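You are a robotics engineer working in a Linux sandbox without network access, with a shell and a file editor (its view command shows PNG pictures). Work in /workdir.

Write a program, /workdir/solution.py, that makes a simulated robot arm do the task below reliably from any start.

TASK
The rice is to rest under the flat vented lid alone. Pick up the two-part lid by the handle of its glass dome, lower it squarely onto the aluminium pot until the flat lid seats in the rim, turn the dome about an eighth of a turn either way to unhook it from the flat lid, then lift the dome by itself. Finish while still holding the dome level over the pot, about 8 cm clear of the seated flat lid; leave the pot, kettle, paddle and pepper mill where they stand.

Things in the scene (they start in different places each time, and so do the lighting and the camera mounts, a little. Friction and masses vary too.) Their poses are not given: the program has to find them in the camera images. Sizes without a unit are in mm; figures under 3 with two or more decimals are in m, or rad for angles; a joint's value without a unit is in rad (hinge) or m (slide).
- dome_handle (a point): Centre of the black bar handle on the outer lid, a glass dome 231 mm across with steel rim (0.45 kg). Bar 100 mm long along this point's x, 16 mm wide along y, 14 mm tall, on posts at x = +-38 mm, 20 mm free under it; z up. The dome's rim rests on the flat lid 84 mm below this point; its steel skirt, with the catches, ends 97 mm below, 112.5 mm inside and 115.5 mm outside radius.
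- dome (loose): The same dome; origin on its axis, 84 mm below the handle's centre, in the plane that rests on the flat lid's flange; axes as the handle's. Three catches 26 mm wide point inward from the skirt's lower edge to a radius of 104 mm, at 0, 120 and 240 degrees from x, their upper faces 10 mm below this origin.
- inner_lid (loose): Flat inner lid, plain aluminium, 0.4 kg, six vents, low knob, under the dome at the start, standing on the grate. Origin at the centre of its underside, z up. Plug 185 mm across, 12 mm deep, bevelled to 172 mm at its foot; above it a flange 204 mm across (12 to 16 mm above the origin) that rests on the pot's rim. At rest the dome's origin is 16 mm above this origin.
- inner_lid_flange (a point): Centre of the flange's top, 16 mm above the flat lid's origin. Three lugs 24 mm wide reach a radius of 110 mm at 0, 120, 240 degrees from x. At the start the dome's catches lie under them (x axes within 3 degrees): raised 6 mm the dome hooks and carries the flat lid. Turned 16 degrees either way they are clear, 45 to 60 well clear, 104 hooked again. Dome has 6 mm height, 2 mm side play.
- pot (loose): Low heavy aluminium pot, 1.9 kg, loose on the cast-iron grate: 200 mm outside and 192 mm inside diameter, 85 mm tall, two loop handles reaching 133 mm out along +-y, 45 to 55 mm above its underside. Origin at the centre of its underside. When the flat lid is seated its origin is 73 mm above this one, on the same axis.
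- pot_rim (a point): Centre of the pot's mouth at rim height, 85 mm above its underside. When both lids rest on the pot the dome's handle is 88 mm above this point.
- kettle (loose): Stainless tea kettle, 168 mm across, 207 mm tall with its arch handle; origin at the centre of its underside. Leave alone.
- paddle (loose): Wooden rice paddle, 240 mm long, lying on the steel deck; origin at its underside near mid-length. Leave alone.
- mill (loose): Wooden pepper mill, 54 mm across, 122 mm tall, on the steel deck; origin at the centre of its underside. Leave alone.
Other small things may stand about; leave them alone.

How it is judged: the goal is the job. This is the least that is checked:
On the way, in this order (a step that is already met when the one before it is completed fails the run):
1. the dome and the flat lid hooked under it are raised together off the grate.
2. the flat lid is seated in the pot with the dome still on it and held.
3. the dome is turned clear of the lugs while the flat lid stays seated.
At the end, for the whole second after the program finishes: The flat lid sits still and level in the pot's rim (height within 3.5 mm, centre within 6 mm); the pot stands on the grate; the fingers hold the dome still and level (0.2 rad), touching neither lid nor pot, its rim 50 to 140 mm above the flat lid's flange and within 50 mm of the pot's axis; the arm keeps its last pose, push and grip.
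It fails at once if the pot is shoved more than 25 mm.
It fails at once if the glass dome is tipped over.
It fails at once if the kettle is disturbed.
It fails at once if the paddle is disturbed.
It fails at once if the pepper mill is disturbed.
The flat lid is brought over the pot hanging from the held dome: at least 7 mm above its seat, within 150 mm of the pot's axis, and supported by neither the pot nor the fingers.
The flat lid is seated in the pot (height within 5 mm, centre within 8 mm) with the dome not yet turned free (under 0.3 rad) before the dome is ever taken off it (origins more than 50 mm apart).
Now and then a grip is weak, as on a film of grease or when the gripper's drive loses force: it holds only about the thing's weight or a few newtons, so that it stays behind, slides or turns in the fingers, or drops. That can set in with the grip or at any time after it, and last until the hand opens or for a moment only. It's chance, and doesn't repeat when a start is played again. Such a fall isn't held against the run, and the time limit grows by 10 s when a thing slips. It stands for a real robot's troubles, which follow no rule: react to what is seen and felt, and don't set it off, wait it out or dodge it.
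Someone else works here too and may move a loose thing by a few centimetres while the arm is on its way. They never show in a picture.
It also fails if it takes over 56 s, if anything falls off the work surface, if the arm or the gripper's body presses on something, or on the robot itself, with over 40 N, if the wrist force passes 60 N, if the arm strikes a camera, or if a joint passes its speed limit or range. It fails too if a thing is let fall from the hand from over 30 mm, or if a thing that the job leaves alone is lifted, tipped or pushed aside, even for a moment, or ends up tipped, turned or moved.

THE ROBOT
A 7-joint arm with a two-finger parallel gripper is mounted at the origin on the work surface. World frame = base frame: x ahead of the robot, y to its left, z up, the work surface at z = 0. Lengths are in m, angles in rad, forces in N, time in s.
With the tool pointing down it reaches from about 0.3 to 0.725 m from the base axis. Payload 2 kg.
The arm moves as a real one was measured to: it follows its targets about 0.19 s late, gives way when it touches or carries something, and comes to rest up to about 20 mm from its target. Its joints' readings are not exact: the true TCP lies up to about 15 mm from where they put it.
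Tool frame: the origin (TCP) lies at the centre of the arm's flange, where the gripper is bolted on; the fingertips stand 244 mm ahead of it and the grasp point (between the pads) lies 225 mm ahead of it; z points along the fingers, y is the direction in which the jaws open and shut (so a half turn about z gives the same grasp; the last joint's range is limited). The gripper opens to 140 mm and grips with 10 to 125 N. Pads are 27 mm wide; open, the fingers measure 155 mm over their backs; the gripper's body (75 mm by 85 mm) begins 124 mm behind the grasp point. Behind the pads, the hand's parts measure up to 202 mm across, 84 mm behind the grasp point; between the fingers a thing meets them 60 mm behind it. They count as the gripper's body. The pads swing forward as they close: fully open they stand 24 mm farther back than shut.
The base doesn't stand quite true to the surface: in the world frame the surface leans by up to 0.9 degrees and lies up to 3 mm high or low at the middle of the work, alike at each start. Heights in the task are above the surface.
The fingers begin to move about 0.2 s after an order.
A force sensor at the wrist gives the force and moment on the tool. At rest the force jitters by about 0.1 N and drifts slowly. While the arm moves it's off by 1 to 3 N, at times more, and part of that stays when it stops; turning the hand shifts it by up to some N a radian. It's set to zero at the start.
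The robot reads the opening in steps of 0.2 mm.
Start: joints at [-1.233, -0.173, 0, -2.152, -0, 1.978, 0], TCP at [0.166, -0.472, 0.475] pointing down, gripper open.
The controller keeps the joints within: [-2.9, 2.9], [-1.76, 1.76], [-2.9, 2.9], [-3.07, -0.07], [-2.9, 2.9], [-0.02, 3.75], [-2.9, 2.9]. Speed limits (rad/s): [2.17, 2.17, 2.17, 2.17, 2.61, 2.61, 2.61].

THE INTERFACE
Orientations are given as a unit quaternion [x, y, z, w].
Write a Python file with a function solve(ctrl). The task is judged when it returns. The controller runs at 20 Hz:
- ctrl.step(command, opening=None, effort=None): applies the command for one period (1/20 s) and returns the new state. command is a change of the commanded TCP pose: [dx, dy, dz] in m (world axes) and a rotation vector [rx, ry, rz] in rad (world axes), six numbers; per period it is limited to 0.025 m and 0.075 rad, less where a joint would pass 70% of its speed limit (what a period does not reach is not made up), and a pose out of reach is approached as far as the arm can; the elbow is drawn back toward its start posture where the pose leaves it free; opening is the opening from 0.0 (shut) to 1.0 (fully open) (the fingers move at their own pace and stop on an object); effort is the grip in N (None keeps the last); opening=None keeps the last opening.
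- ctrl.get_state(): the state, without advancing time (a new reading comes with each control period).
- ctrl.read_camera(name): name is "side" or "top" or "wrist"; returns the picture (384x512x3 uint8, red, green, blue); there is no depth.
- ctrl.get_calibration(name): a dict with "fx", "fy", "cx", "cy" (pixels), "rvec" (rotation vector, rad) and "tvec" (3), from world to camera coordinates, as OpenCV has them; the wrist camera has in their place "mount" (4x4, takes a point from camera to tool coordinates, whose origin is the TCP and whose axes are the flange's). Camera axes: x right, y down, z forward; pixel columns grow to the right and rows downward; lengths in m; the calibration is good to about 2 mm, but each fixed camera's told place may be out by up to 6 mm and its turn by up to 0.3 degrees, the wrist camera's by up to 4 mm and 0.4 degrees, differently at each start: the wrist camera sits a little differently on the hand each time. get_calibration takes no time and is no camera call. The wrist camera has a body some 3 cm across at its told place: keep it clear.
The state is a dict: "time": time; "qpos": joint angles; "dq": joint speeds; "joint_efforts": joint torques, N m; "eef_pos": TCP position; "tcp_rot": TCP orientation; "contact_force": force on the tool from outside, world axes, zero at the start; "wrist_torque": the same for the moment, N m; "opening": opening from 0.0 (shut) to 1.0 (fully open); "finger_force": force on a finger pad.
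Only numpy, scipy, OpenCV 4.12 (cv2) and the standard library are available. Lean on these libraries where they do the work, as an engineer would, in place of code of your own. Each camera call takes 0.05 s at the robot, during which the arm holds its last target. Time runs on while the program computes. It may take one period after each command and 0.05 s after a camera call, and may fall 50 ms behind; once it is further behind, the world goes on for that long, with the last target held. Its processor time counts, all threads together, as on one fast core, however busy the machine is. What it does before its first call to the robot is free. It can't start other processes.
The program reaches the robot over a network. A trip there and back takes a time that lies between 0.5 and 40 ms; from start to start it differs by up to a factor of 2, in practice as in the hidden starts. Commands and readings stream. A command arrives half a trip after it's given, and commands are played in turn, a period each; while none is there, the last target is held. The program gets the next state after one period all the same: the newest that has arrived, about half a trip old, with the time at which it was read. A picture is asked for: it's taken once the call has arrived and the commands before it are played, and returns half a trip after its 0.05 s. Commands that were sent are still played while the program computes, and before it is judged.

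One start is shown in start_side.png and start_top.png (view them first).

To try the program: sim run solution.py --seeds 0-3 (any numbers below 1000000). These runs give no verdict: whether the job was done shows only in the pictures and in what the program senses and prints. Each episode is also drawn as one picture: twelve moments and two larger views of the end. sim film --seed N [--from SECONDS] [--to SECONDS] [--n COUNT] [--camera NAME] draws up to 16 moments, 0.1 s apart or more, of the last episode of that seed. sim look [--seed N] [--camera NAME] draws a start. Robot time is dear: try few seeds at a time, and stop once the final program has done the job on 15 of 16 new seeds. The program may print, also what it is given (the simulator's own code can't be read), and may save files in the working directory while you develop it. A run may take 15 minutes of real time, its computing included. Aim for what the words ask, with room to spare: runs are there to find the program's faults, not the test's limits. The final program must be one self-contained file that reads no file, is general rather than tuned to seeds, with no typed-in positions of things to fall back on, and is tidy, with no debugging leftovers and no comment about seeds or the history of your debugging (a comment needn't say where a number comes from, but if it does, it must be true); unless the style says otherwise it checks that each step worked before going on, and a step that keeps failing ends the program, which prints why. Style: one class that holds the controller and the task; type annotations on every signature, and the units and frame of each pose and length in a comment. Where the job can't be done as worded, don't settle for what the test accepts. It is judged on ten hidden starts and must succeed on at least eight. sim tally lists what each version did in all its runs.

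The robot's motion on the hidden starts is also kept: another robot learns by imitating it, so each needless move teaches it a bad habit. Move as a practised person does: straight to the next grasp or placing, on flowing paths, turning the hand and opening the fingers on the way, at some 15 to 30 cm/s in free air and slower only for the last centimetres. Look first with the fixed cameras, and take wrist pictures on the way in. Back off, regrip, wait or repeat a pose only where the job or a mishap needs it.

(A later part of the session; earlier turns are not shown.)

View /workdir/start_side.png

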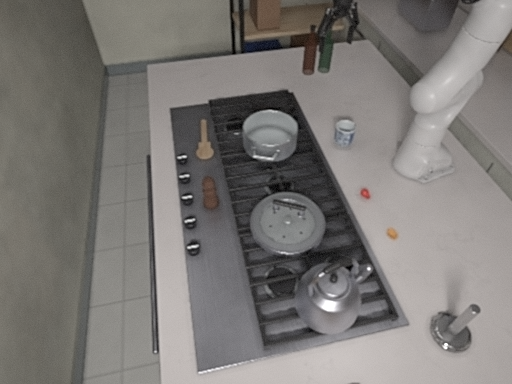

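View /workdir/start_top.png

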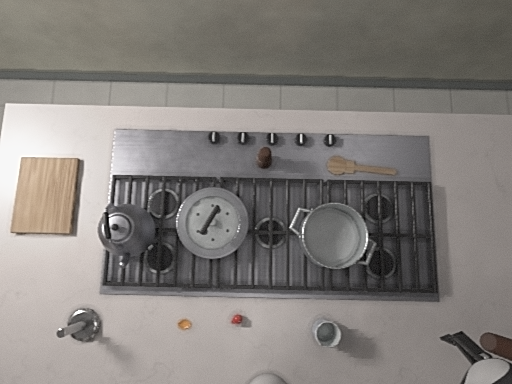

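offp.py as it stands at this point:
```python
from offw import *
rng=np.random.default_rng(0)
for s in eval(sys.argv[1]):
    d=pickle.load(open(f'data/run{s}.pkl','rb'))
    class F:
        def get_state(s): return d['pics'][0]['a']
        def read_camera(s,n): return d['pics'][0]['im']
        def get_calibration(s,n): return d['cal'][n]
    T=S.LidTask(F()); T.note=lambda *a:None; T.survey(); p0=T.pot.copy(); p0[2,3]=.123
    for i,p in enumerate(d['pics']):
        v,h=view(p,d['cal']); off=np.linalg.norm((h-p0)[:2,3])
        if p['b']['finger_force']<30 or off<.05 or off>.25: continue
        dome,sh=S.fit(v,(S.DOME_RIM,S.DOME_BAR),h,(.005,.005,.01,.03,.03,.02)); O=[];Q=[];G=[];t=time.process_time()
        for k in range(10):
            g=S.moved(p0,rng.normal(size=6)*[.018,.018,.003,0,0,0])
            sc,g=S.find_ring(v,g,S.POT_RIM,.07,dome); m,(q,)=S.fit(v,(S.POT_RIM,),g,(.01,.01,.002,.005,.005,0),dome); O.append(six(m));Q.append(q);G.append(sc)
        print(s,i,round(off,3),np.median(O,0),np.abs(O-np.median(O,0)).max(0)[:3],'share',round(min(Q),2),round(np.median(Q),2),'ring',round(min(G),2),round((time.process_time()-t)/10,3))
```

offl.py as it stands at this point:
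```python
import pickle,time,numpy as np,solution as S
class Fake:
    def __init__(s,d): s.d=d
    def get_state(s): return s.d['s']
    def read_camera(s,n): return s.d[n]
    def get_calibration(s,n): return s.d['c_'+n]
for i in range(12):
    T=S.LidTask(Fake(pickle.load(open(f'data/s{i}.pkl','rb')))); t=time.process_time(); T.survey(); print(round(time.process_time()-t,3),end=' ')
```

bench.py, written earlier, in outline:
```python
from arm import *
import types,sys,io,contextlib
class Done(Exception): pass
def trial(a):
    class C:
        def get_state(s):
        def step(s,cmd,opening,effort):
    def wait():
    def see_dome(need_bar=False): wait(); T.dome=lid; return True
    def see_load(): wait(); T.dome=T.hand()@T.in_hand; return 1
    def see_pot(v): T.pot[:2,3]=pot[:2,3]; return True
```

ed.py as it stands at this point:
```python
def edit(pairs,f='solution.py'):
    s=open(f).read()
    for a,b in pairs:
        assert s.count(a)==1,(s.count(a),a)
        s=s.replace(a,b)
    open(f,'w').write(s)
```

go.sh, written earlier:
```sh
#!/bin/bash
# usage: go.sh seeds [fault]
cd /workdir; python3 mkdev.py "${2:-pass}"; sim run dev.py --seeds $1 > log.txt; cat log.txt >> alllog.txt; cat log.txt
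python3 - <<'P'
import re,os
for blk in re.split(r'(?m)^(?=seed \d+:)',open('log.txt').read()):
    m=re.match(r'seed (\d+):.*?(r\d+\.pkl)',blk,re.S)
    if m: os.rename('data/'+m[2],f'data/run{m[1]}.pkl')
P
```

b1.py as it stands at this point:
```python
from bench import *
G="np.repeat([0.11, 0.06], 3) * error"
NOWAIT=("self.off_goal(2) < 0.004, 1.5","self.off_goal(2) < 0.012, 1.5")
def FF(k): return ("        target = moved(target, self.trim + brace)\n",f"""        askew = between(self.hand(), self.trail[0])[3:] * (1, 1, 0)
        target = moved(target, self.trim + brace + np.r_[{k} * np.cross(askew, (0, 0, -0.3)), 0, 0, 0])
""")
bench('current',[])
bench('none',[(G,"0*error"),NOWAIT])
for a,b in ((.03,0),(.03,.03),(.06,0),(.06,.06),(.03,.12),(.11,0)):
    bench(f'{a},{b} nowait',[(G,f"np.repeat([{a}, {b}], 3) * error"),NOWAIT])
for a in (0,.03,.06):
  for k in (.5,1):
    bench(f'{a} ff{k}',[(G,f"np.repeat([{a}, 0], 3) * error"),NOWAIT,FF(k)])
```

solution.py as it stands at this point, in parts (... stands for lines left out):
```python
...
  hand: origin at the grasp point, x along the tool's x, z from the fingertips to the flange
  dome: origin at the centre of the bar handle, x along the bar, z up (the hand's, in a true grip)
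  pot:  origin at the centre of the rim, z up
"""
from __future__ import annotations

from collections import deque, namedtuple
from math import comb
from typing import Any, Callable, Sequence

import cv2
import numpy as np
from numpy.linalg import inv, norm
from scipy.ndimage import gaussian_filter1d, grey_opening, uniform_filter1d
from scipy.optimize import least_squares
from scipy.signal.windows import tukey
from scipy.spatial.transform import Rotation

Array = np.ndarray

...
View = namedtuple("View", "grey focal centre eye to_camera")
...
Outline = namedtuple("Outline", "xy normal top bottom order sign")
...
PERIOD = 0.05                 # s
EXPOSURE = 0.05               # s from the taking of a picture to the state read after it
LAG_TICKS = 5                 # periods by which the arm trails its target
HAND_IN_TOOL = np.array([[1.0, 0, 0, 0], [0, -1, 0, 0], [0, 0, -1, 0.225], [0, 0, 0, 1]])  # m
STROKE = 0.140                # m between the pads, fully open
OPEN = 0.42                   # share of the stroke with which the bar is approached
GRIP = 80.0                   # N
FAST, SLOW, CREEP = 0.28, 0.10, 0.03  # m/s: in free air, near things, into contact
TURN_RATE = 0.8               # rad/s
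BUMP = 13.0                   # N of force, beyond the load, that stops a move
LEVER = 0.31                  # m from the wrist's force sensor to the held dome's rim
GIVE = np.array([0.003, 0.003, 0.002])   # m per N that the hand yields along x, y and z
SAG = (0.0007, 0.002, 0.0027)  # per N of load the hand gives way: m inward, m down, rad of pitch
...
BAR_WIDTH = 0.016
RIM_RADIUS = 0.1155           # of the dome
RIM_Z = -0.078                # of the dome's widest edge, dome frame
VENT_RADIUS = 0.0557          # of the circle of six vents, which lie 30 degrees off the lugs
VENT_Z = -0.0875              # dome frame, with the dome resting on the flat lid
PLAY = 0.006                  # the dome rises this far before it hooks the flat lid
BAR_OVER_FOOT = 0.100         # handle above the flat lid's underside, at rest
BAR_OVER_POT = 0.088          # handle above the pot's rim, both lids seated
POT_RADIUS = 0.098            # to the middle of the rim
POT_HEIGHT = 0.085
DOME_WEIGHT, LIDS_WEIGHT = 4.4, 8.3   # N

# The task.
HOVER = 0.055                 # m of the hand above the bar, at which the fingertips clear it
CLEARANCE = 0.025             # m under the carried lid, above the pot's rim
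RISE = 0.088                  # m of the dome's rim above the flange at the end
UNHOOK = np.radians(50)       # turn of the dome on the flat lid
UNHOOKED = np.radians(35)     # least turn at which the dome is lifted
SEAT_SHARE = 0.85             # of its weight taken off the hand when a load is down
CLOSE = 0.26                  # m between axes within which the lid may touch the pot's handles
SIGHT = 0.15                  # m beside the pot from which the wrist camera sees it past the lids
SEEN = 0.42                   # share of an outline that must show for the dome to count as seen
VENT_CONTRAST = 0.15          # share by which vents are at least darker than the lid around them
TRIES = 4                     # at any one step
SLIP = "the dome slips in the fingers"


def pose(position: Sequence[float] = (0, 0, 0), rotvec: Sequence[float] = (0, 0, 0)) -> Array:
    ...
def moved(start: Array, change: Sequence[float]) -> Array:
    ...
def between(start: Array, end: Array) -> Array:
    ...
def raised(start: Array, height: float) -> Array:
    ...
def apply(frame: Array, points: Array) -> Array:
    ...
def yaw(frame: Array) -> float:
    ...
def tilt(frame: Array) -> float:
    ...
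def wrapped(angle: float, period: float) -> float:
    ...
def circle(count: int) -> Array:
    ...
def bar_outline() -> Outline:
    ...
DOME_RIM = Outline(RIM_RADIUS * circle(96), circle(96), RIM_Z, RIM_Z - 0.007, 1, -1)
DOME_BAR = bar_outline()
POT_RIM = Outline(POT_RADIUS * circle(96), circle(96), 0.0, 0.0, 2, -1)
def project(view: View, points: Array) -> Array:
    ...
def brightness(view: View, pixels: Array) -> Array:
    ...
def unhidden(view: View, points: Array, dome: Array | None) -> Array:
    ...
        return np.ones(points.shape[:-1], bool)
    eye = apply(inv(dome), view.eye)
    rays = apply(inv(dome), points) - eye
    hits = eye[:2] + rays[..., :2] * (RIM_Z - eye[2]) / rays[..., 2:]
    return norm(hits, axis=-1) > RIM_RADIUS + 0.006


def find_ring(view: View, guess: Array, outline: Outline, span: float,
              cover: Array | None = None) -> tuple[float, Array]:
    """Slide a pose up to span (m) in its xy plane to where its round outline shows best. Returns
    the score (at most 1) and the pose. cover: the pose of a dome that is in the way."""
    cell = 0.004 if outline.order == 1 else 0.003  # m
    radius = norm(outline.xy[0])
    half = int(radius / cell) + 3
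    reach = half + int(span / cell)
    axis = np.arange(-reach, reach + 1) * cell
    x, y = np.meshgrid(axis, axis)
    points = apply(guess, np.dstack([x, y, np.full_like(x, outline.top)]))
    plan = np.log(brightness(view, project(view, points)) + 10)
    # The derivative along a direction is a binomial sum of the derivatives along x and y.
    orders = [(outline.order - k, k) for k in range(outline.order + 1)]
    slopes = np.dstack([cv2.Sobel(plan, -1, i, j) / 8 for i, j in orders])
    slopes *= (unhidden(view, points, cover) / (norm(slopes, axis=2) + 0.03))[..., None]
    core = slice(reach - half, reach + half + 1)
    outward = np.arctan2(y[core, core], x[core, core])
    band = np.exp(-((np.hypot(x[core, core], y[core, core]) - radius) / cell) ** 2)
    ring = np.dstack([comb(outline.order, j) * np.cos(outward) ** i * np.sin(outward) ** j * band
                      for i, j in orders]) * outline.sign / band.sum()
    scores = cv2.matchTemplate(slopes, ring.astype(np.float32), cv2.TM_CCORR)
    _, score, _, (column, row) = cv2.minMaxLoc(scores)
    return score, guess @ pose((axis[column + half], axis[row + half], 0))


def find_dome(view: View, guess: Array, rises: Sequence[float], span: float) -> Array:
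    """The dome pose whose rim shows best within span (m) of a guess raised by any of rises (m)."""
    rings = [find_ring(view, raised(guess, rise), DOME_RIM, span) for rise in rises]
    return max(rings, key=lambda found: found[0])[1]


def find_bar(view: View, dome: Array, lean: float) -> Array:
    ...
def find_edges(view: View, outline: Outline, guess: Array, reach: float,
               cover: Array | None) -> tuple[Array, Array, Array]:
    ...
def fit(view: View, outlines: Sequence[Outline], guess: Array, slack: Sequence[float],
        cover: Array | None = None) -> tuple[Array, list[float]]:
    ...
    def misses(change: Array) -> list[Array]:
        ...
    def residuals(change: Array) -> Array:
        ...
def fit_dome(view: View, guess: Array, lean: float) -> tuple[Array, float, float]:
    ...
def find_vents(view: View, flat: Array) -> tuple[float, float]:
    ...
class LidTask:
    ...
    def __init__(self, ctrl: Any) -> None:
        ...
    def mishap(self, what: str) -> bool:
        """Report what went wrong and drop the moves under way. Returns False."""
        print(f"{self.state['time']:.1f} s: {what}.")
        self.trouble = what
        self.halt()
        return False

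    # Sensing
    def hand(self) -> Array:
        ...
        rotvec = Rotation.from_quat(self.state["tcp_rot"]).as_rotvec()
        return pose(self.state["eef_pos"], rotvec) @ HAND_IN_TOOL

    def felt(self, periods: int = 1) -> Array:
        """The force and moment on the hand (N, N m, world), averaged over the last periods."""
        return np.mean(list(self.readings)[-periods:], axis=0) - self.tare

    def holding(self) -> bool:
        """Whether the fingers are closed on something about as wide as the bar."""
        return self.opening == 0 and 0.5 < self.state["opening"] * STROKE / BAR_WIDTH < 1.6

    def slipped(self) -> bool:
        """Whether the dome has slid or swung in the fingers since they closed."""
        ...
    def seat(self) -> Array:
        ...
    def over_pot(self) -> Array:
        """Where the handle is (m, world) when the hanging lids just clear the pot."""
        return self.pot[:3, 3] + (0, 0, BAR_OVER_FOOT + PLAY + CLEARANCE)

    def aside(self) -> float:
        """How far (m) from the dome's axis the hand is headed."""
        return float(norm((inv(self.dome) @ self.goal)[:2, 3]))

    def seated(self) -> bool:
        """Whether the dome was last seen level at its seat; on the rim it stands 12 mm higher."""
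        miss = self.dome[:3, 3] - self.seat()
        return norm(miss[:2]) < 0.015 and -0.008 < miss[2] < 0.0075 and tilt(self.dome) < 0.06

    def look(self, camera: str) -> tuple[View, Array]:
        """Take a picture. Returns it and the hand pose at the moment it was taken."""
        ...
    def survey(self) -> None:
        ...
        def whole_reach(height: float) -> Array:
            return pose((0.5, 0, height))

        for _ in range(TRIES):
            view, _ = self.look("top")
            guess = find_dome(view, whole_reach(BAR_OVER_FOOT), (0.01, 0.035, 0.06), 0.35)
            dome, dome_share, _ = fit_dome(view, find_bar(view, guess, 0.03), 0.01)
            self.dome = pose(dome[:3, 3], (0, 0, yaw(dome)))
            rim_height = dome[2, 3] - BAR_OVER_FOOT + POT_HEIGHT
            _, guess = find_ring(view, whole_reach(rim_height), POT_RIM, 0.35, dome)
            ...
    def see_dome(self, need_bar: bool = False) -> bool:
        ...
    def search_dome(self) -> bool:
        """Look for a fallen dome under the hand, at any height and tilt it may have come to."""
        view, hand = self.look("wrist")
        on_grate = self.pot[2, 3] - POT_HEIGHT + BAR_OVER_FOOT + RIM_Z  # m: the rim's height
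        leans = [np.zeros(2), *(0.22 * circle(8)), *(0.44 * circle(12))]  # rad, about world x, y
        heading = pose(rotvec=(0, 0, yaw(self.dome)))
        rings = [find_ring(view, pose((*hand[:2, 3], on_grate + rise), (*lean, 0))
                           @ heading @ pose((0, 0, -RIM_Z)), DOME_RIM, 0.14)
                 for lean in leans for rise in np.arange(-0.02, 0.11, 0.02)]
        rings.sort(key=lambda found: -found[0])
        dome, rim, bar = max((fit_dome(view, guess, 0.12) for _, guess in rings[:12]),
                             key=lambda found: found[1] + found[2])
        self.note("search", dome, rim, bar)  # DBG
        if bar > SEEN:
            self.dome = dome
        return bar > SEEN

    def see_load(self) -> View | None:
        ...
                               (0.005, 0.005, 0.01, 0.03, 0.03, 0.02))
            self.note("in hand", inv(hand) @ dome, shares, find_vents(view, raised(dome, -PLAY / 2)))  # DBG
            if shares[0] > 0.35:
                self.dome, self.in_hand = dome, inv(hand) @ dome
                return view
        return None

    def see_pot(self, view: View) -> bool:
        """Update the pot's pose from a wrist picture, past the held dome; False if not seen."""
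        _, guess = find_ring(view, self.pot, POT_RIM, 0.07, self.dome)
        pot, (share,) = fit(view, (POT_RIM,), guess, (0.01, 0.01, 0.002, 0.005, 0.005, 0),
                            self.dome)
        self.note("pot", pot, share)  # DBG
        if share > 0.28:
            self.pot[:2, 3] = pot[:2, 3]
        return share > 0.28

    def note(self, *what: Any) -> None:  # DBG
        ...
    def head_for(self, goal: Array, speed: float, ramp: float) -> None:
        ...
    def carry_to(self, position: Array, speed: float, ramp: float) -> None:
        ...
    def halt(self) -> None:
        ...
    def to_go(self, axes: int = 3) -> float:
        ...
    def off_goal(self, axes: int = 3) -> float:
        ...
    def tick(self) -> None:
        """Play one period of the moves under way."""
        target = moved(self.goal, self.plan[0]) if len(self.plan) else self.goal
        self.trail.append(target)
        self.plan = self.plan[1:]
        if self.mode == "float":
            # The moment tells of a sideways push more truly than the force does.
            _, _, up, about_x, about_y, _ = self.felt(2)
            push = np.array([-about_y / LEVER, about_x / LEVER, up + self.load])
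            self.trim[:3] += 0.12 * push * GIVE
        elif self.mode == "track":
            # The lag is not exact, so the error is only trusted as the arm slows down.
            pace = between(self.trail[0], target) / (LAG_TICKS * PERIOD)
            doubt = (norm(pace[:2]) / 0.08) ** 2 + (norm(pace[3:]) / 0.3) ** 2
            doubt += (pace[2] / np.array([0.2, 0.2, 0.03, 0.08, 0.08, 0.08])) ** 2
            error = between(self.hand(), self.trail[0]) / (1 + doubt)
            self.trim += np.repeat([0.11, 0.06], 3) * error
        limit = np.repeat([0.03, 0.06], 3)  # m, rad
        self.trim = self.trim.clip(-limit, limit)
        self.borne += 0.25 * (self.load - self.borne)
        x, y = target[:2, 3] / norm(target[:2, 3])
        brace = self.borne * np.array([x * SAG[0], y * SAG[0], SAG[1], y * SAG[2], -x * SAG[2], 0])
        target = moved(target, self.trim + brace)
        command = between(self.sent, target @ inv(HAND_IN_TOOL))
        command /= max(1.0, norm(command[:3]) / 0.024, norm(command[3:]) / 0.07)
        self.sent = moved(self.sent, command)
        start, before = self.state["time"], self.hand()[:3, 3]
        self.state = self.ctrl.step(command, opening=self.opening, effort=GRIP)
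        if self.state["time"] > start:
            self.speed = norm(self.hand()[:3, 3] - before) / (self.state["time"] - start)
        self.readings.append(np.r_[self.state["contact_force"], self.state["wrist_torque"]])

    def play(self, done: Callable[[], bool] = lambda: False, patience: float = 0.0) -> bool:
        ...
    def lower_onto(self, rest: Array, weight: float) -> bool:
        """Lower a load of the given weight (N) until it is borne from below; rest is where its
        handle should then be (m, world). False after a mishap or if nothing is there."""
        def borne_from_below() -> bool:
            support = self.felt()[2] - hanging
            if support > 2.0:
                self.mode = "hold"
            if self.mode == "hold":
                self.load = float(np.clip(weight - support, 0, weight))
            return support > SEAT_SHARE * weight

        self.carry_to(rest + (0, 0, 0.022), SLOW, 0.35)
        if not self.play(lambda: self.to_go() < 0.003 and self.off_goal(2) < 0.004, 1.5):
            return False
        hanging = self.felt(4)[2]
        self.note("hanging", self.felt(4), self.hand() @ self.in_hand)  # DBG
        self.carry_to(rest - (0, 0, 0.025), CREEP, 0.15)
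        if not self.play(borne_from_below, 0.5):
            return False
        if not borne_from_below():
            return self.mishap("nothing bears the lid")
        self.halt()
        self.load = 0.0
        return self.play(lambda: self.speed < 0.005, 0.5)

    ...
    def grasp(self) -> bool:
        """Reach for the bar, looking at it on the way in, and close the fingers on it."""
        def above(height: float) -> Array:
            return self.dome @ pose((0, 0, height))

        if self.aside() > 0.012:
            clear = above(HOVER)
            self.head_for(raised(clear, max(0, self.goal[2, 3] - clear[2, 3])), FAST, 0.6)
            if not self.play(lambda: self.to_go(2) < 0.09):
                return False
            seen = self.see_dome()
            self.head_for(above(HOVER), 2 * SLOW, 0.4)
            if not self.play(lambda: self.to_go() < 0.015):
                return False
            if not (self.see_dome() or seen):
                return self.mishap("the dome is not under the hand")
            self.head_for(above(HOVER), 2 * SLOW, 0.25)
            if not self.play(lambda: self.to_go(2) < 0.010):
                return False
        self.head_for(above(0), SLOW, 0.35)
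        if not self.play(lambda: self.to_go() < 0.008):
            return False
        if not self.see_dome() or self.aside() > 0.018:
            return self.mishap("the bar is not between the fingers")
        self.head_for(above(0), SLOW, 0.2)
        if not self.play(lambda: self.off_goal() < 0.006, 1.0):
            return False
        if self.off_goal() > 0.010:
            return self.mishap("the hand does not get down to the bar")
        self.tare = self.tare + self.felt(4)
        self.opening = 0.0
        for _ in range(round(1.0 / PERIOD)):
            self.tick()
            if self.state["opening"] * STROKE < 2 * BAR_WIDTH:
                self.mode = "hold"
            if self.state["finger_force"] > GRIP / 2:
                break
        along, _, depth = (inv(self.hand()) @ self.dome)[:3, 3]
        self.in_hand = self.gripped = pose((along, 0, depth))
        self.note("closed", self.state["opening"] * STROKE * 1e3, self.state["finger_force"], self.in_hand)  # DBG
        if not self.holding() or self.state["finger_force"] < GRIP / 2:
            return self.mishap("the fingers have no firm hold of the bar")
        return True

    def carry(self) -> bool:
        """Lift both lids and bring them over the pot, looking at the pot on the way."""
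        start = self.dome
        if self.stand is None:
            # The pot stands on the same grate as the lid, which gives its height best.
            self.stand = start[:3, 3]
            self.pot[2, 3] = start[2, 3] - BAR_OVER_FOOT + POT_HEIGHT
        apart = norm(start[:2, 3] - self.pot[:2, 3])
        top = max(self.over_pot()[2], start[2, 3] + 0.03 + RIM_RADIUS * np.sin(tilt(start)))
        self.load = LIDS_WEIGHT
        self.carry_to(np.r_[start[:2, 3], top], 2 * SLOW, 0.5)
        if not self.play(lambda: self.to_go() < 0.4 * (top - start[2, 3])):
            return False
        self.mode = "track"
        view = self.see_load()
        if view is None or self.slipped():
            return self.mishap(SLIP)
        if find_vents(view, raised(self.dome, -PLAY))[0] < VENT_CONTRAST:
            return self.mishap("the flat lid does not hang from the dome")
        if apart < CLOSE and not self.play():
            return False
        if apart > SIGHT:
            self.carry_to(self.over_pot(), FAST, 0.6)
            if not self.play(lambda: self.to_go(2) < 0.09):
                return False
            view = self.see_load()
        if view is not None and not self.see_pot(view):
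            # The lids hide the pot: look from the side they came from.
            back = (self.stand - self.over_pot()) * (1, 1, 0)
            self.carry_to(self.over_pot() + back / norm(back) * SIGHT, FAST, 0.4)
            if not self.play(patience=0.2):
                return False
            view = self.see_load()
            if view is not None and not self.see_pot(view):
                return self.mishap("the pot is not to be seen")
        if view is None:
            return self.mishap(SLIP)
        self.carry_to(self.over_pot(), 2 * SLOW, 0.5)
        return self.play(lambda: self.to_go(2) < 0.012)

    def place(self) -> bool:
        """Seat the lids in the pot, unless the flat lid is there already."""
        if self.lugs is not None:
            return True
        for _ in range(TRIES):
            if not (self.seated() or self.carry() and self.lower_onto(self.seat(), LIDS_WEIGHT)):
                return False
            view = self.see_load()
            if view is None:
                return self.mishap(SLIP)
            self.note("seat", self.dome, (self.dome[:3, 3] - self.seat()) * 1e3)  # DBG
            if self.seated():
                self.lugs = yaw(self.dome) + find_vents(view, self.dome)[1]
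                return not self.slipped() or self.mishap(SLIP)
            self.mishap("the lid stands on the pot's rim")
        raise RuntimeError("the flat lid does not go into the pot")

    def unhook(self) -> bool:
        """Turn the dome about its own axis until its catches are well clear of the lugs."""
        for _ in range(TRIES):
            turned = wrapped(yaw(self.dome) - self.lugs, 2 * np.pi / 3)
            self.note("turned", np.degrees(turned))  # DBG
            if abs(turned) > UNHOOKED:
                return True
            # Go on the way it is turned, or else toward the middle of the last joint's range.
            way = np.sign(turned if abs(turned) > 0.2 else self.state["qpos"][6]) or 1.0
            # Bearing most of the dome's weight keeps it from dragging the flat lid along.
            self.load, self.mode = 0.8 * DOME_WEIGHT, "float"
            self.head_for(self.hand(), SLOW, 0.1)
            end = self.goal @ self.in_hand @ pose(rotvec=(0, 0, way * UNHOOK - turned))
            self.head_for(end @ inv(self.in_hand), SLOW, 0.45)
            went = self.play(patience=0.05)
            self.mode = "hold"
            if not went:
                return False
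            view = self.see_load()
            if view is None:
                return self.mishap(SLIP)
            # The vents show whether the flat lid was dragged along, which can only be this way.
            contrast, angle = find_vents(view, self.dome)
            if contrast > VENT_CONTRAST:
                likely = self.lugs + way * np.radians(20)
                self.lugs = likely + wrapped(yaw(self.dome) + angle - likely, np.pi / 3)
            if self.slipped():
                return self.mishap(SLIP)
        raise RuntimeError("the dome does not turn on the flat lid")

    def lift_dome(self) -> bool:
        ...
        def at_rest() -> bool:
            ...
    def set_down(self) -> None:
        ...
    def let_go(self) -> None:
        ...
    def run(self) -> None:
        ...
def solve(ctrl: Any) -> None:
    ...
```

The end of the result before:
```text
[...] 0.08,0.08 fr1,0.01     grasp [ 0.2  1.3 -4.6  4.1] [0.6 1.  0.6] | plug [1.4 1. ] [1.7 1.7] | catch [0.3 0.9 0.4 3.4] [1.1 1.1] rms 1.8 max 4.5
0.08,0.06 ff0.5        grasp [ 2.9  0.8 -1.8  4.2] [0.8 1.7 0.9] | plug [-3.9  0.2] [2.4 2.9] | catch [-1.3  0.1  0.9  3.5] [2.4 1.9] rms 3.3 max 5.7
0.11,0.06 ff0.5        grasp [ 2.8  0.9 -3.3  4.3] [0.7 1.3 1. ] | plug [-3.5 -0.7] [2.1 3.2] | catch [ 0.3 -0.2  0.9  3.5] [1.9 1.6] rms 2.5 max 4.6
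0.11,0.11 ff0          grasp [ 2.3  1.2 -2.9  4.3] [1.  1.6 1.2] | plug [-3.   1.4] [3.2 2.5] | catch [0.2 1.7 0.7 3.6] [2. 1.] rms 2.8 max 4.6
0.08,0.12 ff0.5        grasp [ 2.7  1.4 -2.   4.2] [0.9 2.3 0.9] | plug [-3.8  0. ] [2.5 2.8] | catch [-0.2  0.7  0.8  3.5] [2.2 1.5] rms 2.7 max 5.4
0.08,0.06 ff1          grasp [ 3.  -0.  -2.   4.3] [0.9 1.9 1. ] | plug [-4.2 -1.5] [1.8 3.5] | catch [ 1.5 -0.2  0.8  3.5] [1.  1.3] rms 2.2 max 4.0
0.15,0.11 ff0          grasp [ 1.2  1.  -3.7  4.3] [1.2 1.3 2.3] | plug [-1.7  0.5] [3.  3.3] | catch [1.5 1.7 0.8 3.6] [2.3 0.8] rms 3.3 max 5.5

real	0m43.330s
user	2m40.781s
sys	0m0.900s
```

```bash
cd /workdir; python3 - <<'E'
s=open('solution.py').read()
a=s.index("def find_ring"); b=s.index("def find_dome")
s=s[:a]+'''def find_ring(view: View, guess: Array, outline: Outline, span: float,
              cover: Array | None = None) -> tuple[float, Array]:
    """Slide a pose up to span (m) in its xy plane to where its round outline shows best. Returns
    the score (at most 1) and the pose. cover: the pose of a dome that is in the way."""
    cell = 0.004 if outline.order == 1 else 0.003  # m
    radius = norm(outline.xy[0])
    half = int(radius / cell) + 3
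    reach = half + int(span / cell)
    axis = np.arange(-reach, reach + 1) * cell
    grid = axis + 1j * axis[:, None]
    points = apply(guess, np.dstack([grid.real, grid.imag, np.full(grid.shape, outline.top)]))
    plan = np.log(brightness(view, project(view, points)) + 10)
    slope = (cv2.Sobel(plan, -1, 1, 0) + 1j * cv2.Sobel(plan, -1, 0, 1)) / 8
    offset = grid[reach - half:reach + half + 1, reach - half:reach + half + 1]
    band = np.exp(-((abs(offset) - radius) / 0.004) ** 2)
    # Brightness should slope toward the centre. A line slopes both ways: squaring makes them one.
    seen = (slope / (abs(slope) + 0.03)) ** outline.order * unhidden(view, points, cover)
    ring = np.exp(1j * outline.order * np.angle(-offset)) * band / band.sum()
    scores = cv2.matchTemplate(*(np.dstack([z.real, z.imag]).astype(np.float32)
                                 for z in (seen, ring)), cv2.TM_CCORR)
    _, score, _, (column, row) = cv2.minMaxLoc(scores)
    return score, guess @ pose((axis[column + half], axis[row + half], 0))


'''+s[b:]
s=s.replace("from math import comb\n","")
open('solution.py','w').write(s)
E
python3 offp.py 'range(11)'; python3 offl.py | cut -c1-120
cat > b3.py <<'E'
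from bench import *
G="np.repeat([0.11, 0.06], 3) * error"
NOWAIT=("self.off_goal(2) < 0.004, 1.5","self.off_goal(2) < 0.012, 1.5")
CL=("self.off_goal() < 0.006, 1.0","self.off_goal() < 0.008, 1.0")
for pc in (.03,.08):
 for cl in (.005,1):
  for a,b in ((.11,.11),(.15,.15)):
    bench(f'{a},{b} {pc} {cl}',[(G,f"np.repeat([{a}, {b}], 3) * error.clip(-np.repeat([{cl},1],3),np.repeat([{cl},1],3))"),NOWAIT,CL,("pace[:2]) / 0.08",f"pace[:2]) / {pc}")])
E
export OMP_NUM_THREADS=1 OPENBLAS_NUM_THREADS=1;  python3 b3.py
```

```text
0 4 0.234 [537.7 150.8 120.2  -0.2  -0.    0. ] [0.2 0.5 0.8] share 0.48 0.53 ring 0.29 0.012
0 5 0.131 [537.6 150.4 123.9  -0.    0.   -0. ] [0.4 2.7 4.1] share 0.29 0.44 ring 0.19 0.014
1 5 0.135 [ 500.1 -196.7  123.7   -0.    -0.1    0. ] [1.2 5.  5.2] share 0.36 0.42 ring 0.26 0.014
2 5 0.138 [502.  152.5 121.4   0.   -0.   -0. ] [0.  0.4 0.8] share 0.58 0.58 ring 0.28 0.011
3 5 0.134 [ 474.  -197.3  122.3   -0.    -0.1    0. ] [0.5 6.  7.3] share 0.28 0.3 ring 0.21 0.012
4 5 0.132 [565.1 167.  121.3   0.    0.1   0. ] [0.7 1.5 2.7] share 0.46 0.52 ring 0.2 0.011
5 5 0.141 [ 466.8 -192.6  122.4   -0.1   -0.1    0. ] [1.1 2.9 4. ] share 0.33 0.35 ring 0.24 0.012
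6 5 0.146 [526.8 155.1 124.3  -0.   -0.   -0. ] [0.2 2.  3.8] share 0.42 0.58 ring 0.28 0.011
6 6 0.153 [526.8 155.4 124.2  -0.   -0.    0. ] [0.1 0.9 1.5] share 0.57 0.59 ring 0.29 0.011
6 10 0.149 [526.7 155.4 123.8  -0.   -0.    0. ] [0.  0.7 1.2] share 0.56 0.58 ring 0.27 0.011
6 11 0.152 [526.6 155.6 123.8  -0.   -0.    0. ] [0.1 1.1 1.7] share 0.56 0.59 ring 0.28 0.011
6 15 0.153 [527.2 153.3 123.4  -0.   -0.    0. ] [0.1 1.7 2.6] share 0.52 0.57 ring 0.26 0.011
7 5 0.148 [ 498.  -156.9  127.5   -0.    -0.1    0. ] [0.1 3.3 4.5] share 0.29 0.49 ring 0.3 0.012
8 5 0.147 [506.8 203.  123.6   0.   -0.   -0. ] [0.2 0.9 1.4] share 0.54 0.58 ring 0.27 0.011
9 5 0.138 [ 535.6 -156.5  128.1   -0.    -0.2    0. ] [0.  0.8 1.2] share 0.39 0.48 ring 0.28 0.012
10 5 0.141 [570.8 141.7 121.5  -0.    0.   -0. ] [102.6  32.9   6. ] share 0.09 0.31 ring 0.15 0.014
10 6 0.145 [570.7 141.2 121.8  -0.    0.1  -0. ] [99.5 13.7  3.9] share 0.12 0.4 ring 0.16 0.012
10 10 0.142 [520.3 138.1 124.6  -0.    0.   -0. ] [54.7 33.6  6.4] share 0.08 0.22 ring 0.15 0.014
10 11 0.149 [570.9 141.2 122.1  -0.    0.1  -0. ] [0.6 5.5 8.7] share 0.3 0.39 ring 0.17 0.012
10 15 0.143 [570.8 139.2 124.6  -0.    0.   -0. ] [101.2  18.2   6.7] share 0.1 0.29 ring 0.14 0.014
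10 16 0.148 [570.9 141.8 121.3  -0.    0.1  -0. ] [0.4 4.1 6. ] share 0.31 0.42 ring 0.17 0.012
10 20 0.145 [570.9 141.1 123.3  -0.    0.   -0. ] [101.3  30.8   5.9] share 0.08 0.31 ring 0.16 0.012
10 21 0.147 [571.  141.9 121.   -0.    0.   -0. ] [98.3 17.3  8.5] share 0.11 0.41 ring 0.17 0.012
10 25 0.142 [570.9 142.2 122.2  -0.    0.   -0. ] [103.1  30.3   3.9] share 0.15 0.35 ring 0.15 0.013
10 26 0.148 [570.9 140.7 122.8  -0.    0.1  -0. ] [0.4 4.4 6.2] share 0.3 0.38 ring 0.16 0.012
0.16 survey [ 546.5 -146.2  129.1    0.     0.    15.2] 0.98 [530.  162.  108.4   0.    0.    0. ] 0.99
0.081 0.15 survey [505.8 213.5 125.5   0.    0.   -7.2] 0.98 [ 487.4 -173.7  107.     0.     0.     0. ] 0.92
0.076 0.14 survey [ 524.3 -158.8  135.8    0.     0.   -30.7] 0.98 [492.  162.2 113.8   0.    0.    0. ] 1.0
0.076 0.17 survey [469.7 152.4 131.    0.    0.  -23.6] 1.0 [ 471.6 -183.7  111.2    0.     0.     0. ] 0.95
0.073 0.17 survey [ 518.9 -180.9  120.1    0.     0.   -22.7] 0.98 [554.9 181.   99.6   0.    0.    0. ] 0.98
0.076 0.17 survey [539.9 194.8 126.9   0.    0.  -33.6] 0.96 [ 465.4 -183.3  107.     0.     0.     0. ] 0.98
0.076 0.15 survey [ 558.  -166.5  129.6    0.     0.   -14.4] 1.0 [512.5 165.1 107.9   0.    0.    0. ] 0.98
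0.075 0.14 survey [524.8 200.2 127.6   0.    0.   20.3] 0.99 [ 492.6 -149.9  106.9    0.     0.     0. ] 0.96
0.073 0.17 survey [ 546.2 -187.7  131.6    0.     0.   -10.5] 0.98 [492.3 206.4 108.9   0.    0.    0. ] 0.95
0.074 0.16 survey [555.1 161.7 132.3   0.    0.   25.9] 1.0 [ 539.7 -143.7  109.1    0.     0.     0. ] 0.91
0.072 0.16 survey [ 512.5 -199.5  121.1    0.     0.    24.2] 0.98 [557.7 158.3 102.6   0.    0.    0. ] 0.99
0.073 0.15 survey [ 469.  -146.3  132.5    0.     0.   -22.5] 0.99 [467.9 175.7 110.5   0.    0.    0. ] 0.98
0.073 
0.11,0.11 0.03 0.005   grasp [ 2.   1.3 -2.3  4.1] [0.9 1.4 0.7] | plug [-2.2  1.2] [3.5 2.6] | catch [-0.2  1.4  0.7  3.6] [2.6 1.5] rms 3.3 max 5.5
0.15,0.15 0.03 0.005   grasp [ 2.2  1.5 -3.9  4.2] [1.1 1.5 0.9] | plug [-3.3  0.5] [3.3 3.1] | catch [-0.1  0.9  0.6  3.5] [2.6 2.1] rms 3.5 max 6.8
0.11,0.11 0.03 1       grasp [ 2.3  1.5 -2.6  4.1] [0.9 1.7 0.9] | plug [-2.3  1.1] [3.4 2.6] | catch [-0.2  1.4  0.7  3.6] [2.7 1.5] rms 3.3 max 5.7
0.15,0.15 0.03 1       grasp [ 2.3  1.6 -4.3  4.2] [1.1 1.6 1.1] | plug [-3.2  0.3] [3.3 3.2] | catch [0.1 0.8 0.6 3.5] [2.7 2.2] rms 3.5 max 6.9
0.11,0.11 0.08 0.005   grasp [ 2.2  1.3 -2.3  4.2] [1.  1.6 0.8] | plug [-3.1  1.8] [3.2 2.3] | catch [-0.3  1.7  0.8  3.6] [2. 1.] rms 2.9 max 5.3
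0.15,0.15 0.08 0.005   grasp [ 2.2  1.4 -4.   4.2] [1.4 1.3 0.8] | plug [-3.   1.3] [3.1 2.9] | catch [0.9 1.8 0.6 3.6] [1.8 0.9] rms 2.9 max 4.5
0.11,0.11 0.08 1       grasp [ 2.6  1.6 -2.9  4.2] [1.  1.8 1. ] | plug [-3.   1.5] [3.2 2.5] | catch [0.1 1.7 0.8 3.6] [2. 1.] rms 2.9 max 4.5
0.15,0.15 0.08 1       grasp [ 1.8  1.6 -4.7  4.2] [1.2 1.3 0.8] | plug [-1.9  0.6] [3.1 3.3] | catch [1.9 1.9 0.7 3.6] [2.4 0.9] rms 3.7 max 5.8
```

```bash
cd /workdir; python3 - <<'E'
from ed import edit
s=open('solution.py').read()
a=s.index("    def see_pot"); b=s.index("    def note")
s=s[:a]+'''    def see_pot(self, view: View) -> Array | None:
        """Where a wrist picture shows the pot (m, world, in plan) past the held dome, if at all."""
        slack = (0.01, 0.01, 0.01, 0.01, 0.01, 0)
        pot, (share,) = max((fit(view, (POT_RIM,), guess, slack, self.dome) for _, guess
                             in find_rings(view, self.pot, POT_RIM, 0.07, 3, self.dome)),
                            key=lambda found: found[1])
        self.note("pot", pot, share)  # DBG
        return pot[:2, 3] if share > 0.26 else None

'''+s[b:]
a=s.index("        if apart < CLOSE and"); b=s.index("    def unhook")
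s=s[:a]+'''        if apart < CLOSE and not self.play():
            return False
        if apart > SIGHT:
            self.carry_to(self.over_pot(), FAST, 0.6)
        else:
            # The lids hide the pot: look from the side they came from.
            back = (self.stand - self.over_pot()) * (1, 1, 0)
            self.carry_to(self.over_pot() + back / norm(back) * SIGHT, FAST, 0.4)
        if not self.play(lambda: apart > SIGHT and self.to_go(2) < 0.16):
            return False
        view = self.see_load()
        if view is None:
            return self.mishap(SLIP)
        pot = self.see_pot(view)
        if pot is None:
            return self.mishap("the pot is not to be seen")
        self.pot[:2, 3] = pot
        self.carry_to(self.over_pot(), FAST, 0.6)
        if not self.play(lambda: self.to_go(2) < 0.07):
            return False
        # Less of the pot shows from here; this look only tells whether it has been moved.
        view = self.see_load()
        if view is None:
            return self.mishap(SLIP)
        pot = self.see_pot(view)
        if pot is not None and norm(pot - self.pot[:2, 3]) > 0.010:
            self.pot[:2, 3] = pot
        self.carry_to(self.over_pot(), 2 * SLOW, 0.5)
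        return self.play(lambda: self.to_go(2) < 0.012)

    def place(self) -> bool:
        """Seat the lids in the pot, unless the flat lid is there already."""
        if self.lugs is not None:
            return True
        if not (self.seated(TRUE_SEAT) or self.carry() and self.lower_onto(self.seat(), LIDS_WEIGHT)):
            return False
        for attempt in range(TRIES + 1):
            view = self.see_load()
            if view is None:
                return self.mishap(SLIP)
            self.note("seat", self.dome, (self.dome[:3, 3] - self.seat()) * 1e3, self.felt(2))  # DBG
            if self.seated(LOOSE_SEAT if attempt else TRUE_SEAT):
                self.lugs = yaw(self.dome) + find_vents(view, self.dome)[1]
                return not self.slipped() or self.mishap(SLIP)
            if attempt == TRIES:
                break
            self.mishap("the lid stands on the pot's rim")
            if attempt % 2 == 0 and self.seated(0.010):
                # Likely a catch is on the rim; it comes off if the dome shifts toward its side.
                side = self.push()[:2]
                self.pot[:2, 3] += 0.002 * side / max(norm(side), 0.5)
            elif not self.carry():
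                return False
            if not self.lower_onto(self.seat(), LIDS_WEIGHT):
                return False
        raise RuntimeError("the flat lid does not go into the pot")

'''+s[b:]
open('solution.py','w').write(s)
edit([
('''def find_ring(view: View, guess: Array, outline: Outline, span: float,
              cover: Array | None = None) -> tuple[float, Array]:
    """Slide a pose up to span (m) in its xy plane to where its round outline shows best. Returns
    the score (at most 1) and the pose. cover: the pose of a dome that is in the way."""
''','''def find_rings(view: View, guess: Array, outline: Outline, span: float, count: int = 1,
               cover: Array | None = None) -> list[tuple[float, Array]]:
    """Slide a pose up to span (m) in its xy plane to the count places where its round outline
    shows best. Returns their scores and poses. cover: the pose of a dome that is in the way."""
'''),
("""    _, score, _, (column, row) = cv2.minMaxLoc(scores)
    return score, guess @ pose((axis[column + half], axis[row + half], 0))
""","""    peaks = np.argwhere(scores == maximum_filter(scores, 7))
    best = peaks[np.argsort(-scores[tuple(peaks.T)])[:count]]
    return [(scores[row, column], guess @ pose((axis[column + half], axis[row + half], 0)))
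            for row, column in best]
"""),
("grey_opening, uniform","grey_opening, maximum_filter, uniform"),
("[find_ring(view, raised(guess, rise), DOME_RIM, span) for","[find_rings(view, raised(guess, rise), DOME_RIM, span)[0] for"),
("_, guess = find_ring(view, whole_reach(rim_height), POT_RIM, 0.35, dome)","(_, guess), = find_rings(view, whole_reach(rim_height), POT_RIM, 0.35, cover=dome)"),
("""[find_ring(view, pose((*hand[:2, 3], on_grate + rise), (*lean, 0))
                           @ heading @ pose((0, 0, -RIM_Z)), DOME_RIM, 0.14)""","""[find_rings(view, pose((*hand[:2, 3], on_grate + rise), (*lean, 0))
                            @ heading @ pose((0, 0, -RIM_Z)), DOME_RIM, 0.14)[0]"""),
('''    def seated(self) -> bool:
        """Whether the dome was last seen level at its seat; on the rim it stands 12 mm higher."""''','''    def seated(self, tolerance: float) -> bool:
        """Whether the dome was last seen level and at most tolerance (m) above its seat."""'''),
("-0.008 < miss[2] < 0.0075","-0.008 < miss[2] < tolerance"),
("SEAT_SHARE =","""# The dome stands 9 mm too high with a catch on the pot's rim, 12 mm with the flat lid's plug on it.
TRUE_SEAT, LOOSE_SEAT = 0.0048, 0.0075   # m too high that pass, at first and after a second try
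SEAT_SHARE ="""),
("SIGHT = 0.15 ","SIGHT = 0.20 "),
("np.repeat([0.11, 0.06], 3) * error","0.11 * error"),
("self.off_goal(2) < 0.004, 1.5","self.off_goal(2) < 0.012, 1.5"),
("self.off_goal() < 0.006, 1.0","self.off_goal() < 0.008, 1.0"),
("""            # The moment tells of a sideways push more truly than the force does.
            _, _, up, about_x, about_y, _ = self.felt(2)
            push = np.array([-about_y / LEVER, about_x / LEVER, up + self.load])
            self.trim[:3] += 0.12 * push * GIVE
""","""            self.trim[:3] += 0.12 * self.push() * GIVE
"""),
("    def holding(self)",'''    def push(self) -> Array:
        """The force (N, world) on the held dome's rim, beyond the load. Sideways, the moment
        tells it more truly than the force reading does."""
        _, _, up, about_x, about_y, _ = self.felt(2)
        return np.array([-about_y / LEVER, about_x / LEVER, up + self.load])

    def holding(self)'''),
("""        self.halt()
        self.load = 0.0
""","""        self.halt()
        self.head_for(raised(self.hand(), -0.002), SLOW, 0.1)
        self.load = 0.0
"""),
("""        self.carry_to(rest + (0, 0, 0.022), SLOW, 0.35)
""","""        self.load, self.mode = weight, "track"
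        self.carry_to(rest + (0, 0, 0.022), SLOW, 0.35)
"""),
("""        if not self.play(lambda: self.to_go() < 0.003 and self.off_goal(2) < 0.012, 1.5):
""","""        if not self.play(hanging_over, 1.5):
"""),
("""        def borne_from_below()""","""        def hanging_over() -> bool:
            height = (self.hand() @ self.in_hand)[2, 3] - rest[2]
            return self.to_go() < 0.003 and self.off_goal(2) < 0.012 and height > 0.020

        def borne_from_below()"""),
])
E
./go.sh 7,10,11,12 | grep -v "survey\|drawn"
```

```text
seed 7: ran (13.71 s, 0.13 s of it while the program computed)
  peaks (forces smoothed over 0.04 s; joint_speed as a share of its limit): {'wrist_N': 9.29, 'joint_speed': 0.31}
  printed:
    2.93 dome [537.4 193.2 139.2  -0.2  -0.1  20.3] 0.78 0.0
    3.47 dome [535.5 195.1 139.   -0.6  -0.6  19.6] 0.74 0.91
    4.20 dome [534.  197.1 138.8  -0.7  -1.   19.7] 0.62 0.88
    4.95 closed 13.22 79.05 [-4.9  0.   4.8  0.   0.   0. ]
    5.63 in hand [-4.7 -1.1  6.2 -0.2 -0.5  0.2] [0.61, 0.69] [0.33, 0.02]
    6.67 in hand [-4.6 -1.2  5.2  0.2 -0.9  0.2] [0.64, 0.59] [0.35, 0.02]
    6.67 pot [ 497.2 -155.   128.8   -0.2   -0.2    0. ] 0.31
    7.10 in hand [-4.7 -1.1  4.7  0.3 -1.3  0.3] [0.69, 0.53] [0.35, 0.03]
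    7.10 pot [ 497.9 -156.8  128.9    0.1   -0.1   -0. ] 0.46
    7.80 hanging [-0.45, -1.15, -7.21, -0.34, 0.04, 0.0] [ 493.2 -152.5  252.9   -0.1   -1.2   18.6]
    9.33 in hand [-4.5 -1.   5.6 -0.3 -1.4  0.3] [0.62, 0.62] [0.4, 0.02]
    9.33 seat [ 500.6 -155.5  212.5   -1.    -0.5   20.1] [3.4, -0.51, 0.69] [-2.29, 0.98, 4.63, 0.19, 0.43, -0.02]
    9.33 turned -1.4
    11.02 in hand [-4.4 -1.   4.9  0.2 -1.   0.3] [0.59, 0.5] [0.36, -0.23]
    11.02 turned -46.01
    12.39 in hand [-4.  -1.1  4.7  0.4 -0.7  0.1] [0.56, 0.44] [0.02, 0.23]
    12.39 end [ 500.9 -164.1  306.8   -0.7   -1.4  -26.6] [0.83, -0.06, -3.03, 0.09, 0.0, -0.01] 0.36 0.01
    The flat lid is in the pot and the dome is held over it.
    r1799225152142159967.pkl
seed 10: ran (14.48 s, 0.12 s of it while the program computed)
  peaks (forces smoothed over 0.04 s; joint_speed as a share of its limit): {'wrist_N': 9.62, 'joint_speed': 0.29}
  printed:
    2.18 dome [ 518.7 -218.4  134.7   -0.1    0.    24.3] 0.73 0.0
    2.72 dome [ 519.1 -214.7  135.3   -1.     0.5   22.7] 0.79 0.91
    3.51 dome [ 519.9 -211.1  135.7   -1.2    0.2   22.8] 0.65 0.88
    4.26 closed 13.45 79.22 [-4.3  0.   3.9  0.   0.   0. ]
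    4.94 in hand [-3.7 -2.8  5.1 -0.5 -0.2 -0.1] [0.58, 0.66] [0.33, 0.0]
    6.08 in hand [-4.  -2.8  3.9 -0.2 -1.   0.2] [0.68, 0.62] [0.38, -0.03]
    6.08 pot [571.5 142.5 117.5  -0.1  -0.1   0. ] 0.54
    6.52 in hand [-3.9 -2.8  3.6 -0.1 -1.1  0.4] [0.67, 0.56] [0.39, -0.03]
    6.52 pot [570.7 134.8 136.3   0.   -0.3  -0. ] 0.2
    7.22 hanging [-0.04, 1.53, -8.24, 0.3, -0.2, -0.01] [567.3 148.4 247.6   0.3  -0.9  23.6]
    8.66 in hand [-3.5 -2.8  4.3  0.9 -0.2  0.4] [0.71, 0.62] [0.31, -0.02]
    8.66 seat [576.  143.3 212.8   0.7   1.1  23. ] [4.5, 0.8, 4.13] [-1.27, 0.34, 5.97, 0.47, 0.99, 0.02]
    8.66 turned 1.25
    10.39 in hand [-2.6 -3.   4.   0.4 -0.1  0.2] [0.6, 0.47] [0.36, 0.29]
    10.39 turned -16.3
    11.73 in hand [-4.1 -2.7  3.5 -0.4 -0.9  0.4] [0.54, 0.56] [0.34, -0.21]
    11.73 turned -49.53
    13.17 in hand [-5.6 -2.8  2.5 -0.3 -1.6  0.4] [0.6, 0.59] [0.03, -0.21]
    13.17 end [561.9 159.7 302.9   0.4  -3.3 -60.6] [-0.98, 1.14, -4.17, 0.19, 0.02, -0.03] 0.3 0.01
    The flat lid is in the pot and the dome is held over it.
    r1799225155217922591.pkl
seed 11: ran (20.88 s, 0.12 s of it while the program computed)
  peaks (forces smoothed over 0.04 s; joint_speed as a share of its limit): {'wrist_N': 9.79, 'joint_speed': 0.29}
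  printed:
    1.77 dome [ 484.6 -155.8  135.7    1.     0.1  -26. ] 0.55 0.62
    2.30 dome [ 485.  -157.7  138.     1.     0.2  -26. ] 0.68 0.0
    3.03 dome [ 484.6 -154.2  135.    -0.4   -0.8  -25.6] 0.76 0.94
    3.83 closed 13.45 79.06 [-4.   0.   3.2  0.   0.   0. ]
    4.52 in hand [-3.5  1.5  5.4  0.1 -0.2  0. ] [0.61, 0.53] [0.37, -0.02]
    5.50 in hand [-4.2  1.6  5.5  0.2 -1.2 -0. ] [0.64, 0.66] [0.38, -0.02]
    5.50 pot [489.2 171.5 120.4   0.1   0.1   0. ] 0.24
    5.5 s: the pot is not to be seen.
    7.55 hanging [-0.45, 0.63, -7.65, -0.05, -0.26, 0.0] [ 486.8 -155.1  183.8    0.1    0.6  -26.4]
    9.33 dome [ 485.2 -154.1  137.1   -0.2   -0.6  -25.4] 0.61 0.88
    9.41 dome [ 484.8 -154.   137.1   -0.2   -0.8  -25.4] 0.61 0.97
    9.86 closed 13.45 79.72 [-5.8  0.   6.   0.   0.   0. ]
    10.49 in hand [-5.7  1.5  6.5  0.1 -1.2 -0. ] [0.55, 0.78] [0.38, -0.02]
    11.47 in hand [-5.9  1.6  6.1  0.2 -2.1  0.1] [0.69, 0.66] [0.39, -0.04]
    11.47 pot [489.7 168.2 120.3   0.1  -0.1  -0. ] 0.28
    11.85 in hand [-5.6  1.5  5.8  0.4 -2.6  0.1] [0.6, 0.72] [0.39, -0.04]
    11.85 pot [489.2 170.2 121.8  -0.   -0.1   0. ] 0.42
    12.55 hanging [0.2, 1.46, -7.3, 0.23, -0.26, -0.0] [487.3 165.9 245.2   0.2  -1.2 -23.6]
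    13.98 in hand [-5.8  1.5  6.2 -0.9 -1.7 -0.1] [0.59, 0.62] [0.33, -0.01]
    13.98 seat [494.1 171.1 214.7  -0.9   1.1 -25.7] [4.3, 2.83, 6.67] [1.09, 0.19, 4.58, -0.57, 0.45, 0.07]
    14.0 s: the lid stands on the pot's rim.
    15.08 hanging [0.26, 0.46, -7.93, -0.17, -0.24, 0.01] [491.9 168.4 228.6  -0.1  -0.  -25.9]
    16.47 in hand [-6.   1.6  6.4 -0.4 -2.4 -0.1] [0.64, 0.72] [0.35, 0.01]
    16.47 seat [485.7 166.3 211.8   0.8  -1.2 -26. ] [-2.84, -0.36, 3.76] [0.64, 0.5, 1.38, -0.42, 0.28, 0.03]
    16.47 turned 0.05
    18.15 in hand [-5.8  1.6  5.4  0.4 -2.6  0.1] [0.61, 0.78] [0.35, 0.25]
    18.15 turned 45.96
    19.57 in hand [-5.8  1.5  5.9  0.3 -2.7  0. ] [0.57, 0.69] [0.07, -0.1]
    19.57 end [477.2 163.5 309.4   0.9  -2.   23.3] [0.26, 0.94, -3.73, -0.08, -0.13, 0.01] 0.31 0.02
    The flat lid is in the pot and the dome is held over it.
    r1799225170111424754.pkl
seed 12: ran (23.42 s, 0.22 s of it while the program computed)
  peaks (forces smoothed over 0.04 s; joint_speed as a share of its limit): {'wrist_N': 9.58, 'joint_speed': 0.33}
  printed:
    2.90 dome [496.5 199.8 138.6  -0.8  -0.8 -29.8] 0.75 0.97
    3.44 dome [495.  198.6 140.5  -0.4  -1.  -29.6] 0.76 0.62
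    4.18 dome [494.3 200.8 140.7  -0.2  -1.1 -29.8] 0.72 0.97
    4.93 closed 13.0 79.12 [-0.9  0.   3.8  0.   0.   0. ]
    5.62 in hand [-3.2 -0.6  2.3  1.1  0.7 -0.9] [0.33, 0.31] [0.18, -0.28]
    5.62 in hand [-2.6 -1.   2.4 -0.4  6.7 -1.4] [0.28, 0.22] [0.23, 0.07]
    5.62 in hand [-1.5 -0.4  1.8 -0.2 -6.  -0.4] [0.19, 0.28] [0.13, -0.49]
    5.62 in hand [-1.5 -0.3  4.5 -0.6 13.4 -0.6] [0.17, 0.25] [0.4, 0.07]
    5.62 in hand [ -1.5  -1.   -0.6   1.7 -15.7  -1.1] [0.28, 0.28] [0.06, -0.31]
    5.6 s: the dome slips in the fingers.
    6.32 dome [498.4 200.4 140.8  -0.   -1.  -30.3] 0.78 1.0
    6.92 dome [497.9 201.  140.3   0.   -1.  -30.4] 0.71 0.97
    7.62 closed 12.77 80.27 [-2.4  0.   0.9  0.   0.   0. ]
    8.31 in hand [-2.5 -0.5  2.1  0.1  0.4  0.1] [0.61, 0.69] [0.47, 0.04]
    9.50 in hand [-2.5 -0.6  1.7  0.4  0.5 -0.1] [0.67, 0.69] [0.46, 0.04]
    9.50 pot [ 496.3 -208.9  126.3    0.    -0.1   -0. ] 0.21
    9.5 s: the pot is not to be seen.
    11.70 hanging [-0.03, 0.15, -7.32, -0.03, -0.27, 0.01] [497.3 201.9 191.5  -0.4   0.7 -30. ]
    13.69 dome [493.1 203.2 141.9  -0.   -0.8 -30.8] 0.65 0.97
    13.78 dome [493.1 203.2 141.8  -0.   -0.8 -30.8] 0.65 0.97
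    14.23 closed 12.77 80.28 [-1.8  0.   2.1  0.   0.   0. ]
    14.93 in hand [-2.  -0.6  0.2 -0.2 -0.  -0. ] [0.62, 0.59] [0.46, 0.04]
    16.18 in hand [-1.8 -0.6 -0.6 -0.  -0.3 -0.1] [0.59, 0.66] [0.45, 0.03]
    16.18 pot [ 497.  -203.1  129.8   -0.1   -0.2    0. ] 0.27
    16.62 in hand [-2.  -0.7 -0.4  0.1 -0.5 -0.1] [0.58, 0.66] [0.42, 0.03]
    16.62 pot [ 497.9 -201.6  133.2    0.1   -0.1   -0. ] 0.27
    17.27 hanging [0.32, -1.87, -7.84, -0.42, 0.01, -0.01] [ 492.4 -207.1  251.7   -0.3   -1.5  -32.2]
    18.86 in hand [-2.2 -0.5 -0.1 -0.3 -1.1  0. ] [0.55, 0.72] [0.43, 0.04]
    18.86 seat [ 501.3 -204.9  215.5   -0.8   -0.5  -30.7] [4.28, -1.83, 1.83] [-1.49, 0.09, 4.2, -0.24, 0.41, -0.04]
    18.86 turned -2.26
    20.61 in hand [-3.4  0.1 -0.9 -0.6 -1.4  0.6] [0.67, 0.41] [0.43, 0.21]
    20.61 turned 47.69
    22.11 in hand [-1.7 -0.4 -0.4 -0.4 -0.3  0. ] [0.55, 0.66] [0.04, -0.08]
    22.11 end [ 507.  -211.7  310.2   -0.1    0.5   21.5] [1.19, -0.4, -3.59, -0.17, -0.07, -0.03] 0.43 0.03
    The flat lid is in the pot and the dome is held over it.
    r1799225185695214945.pkl
4 run
```

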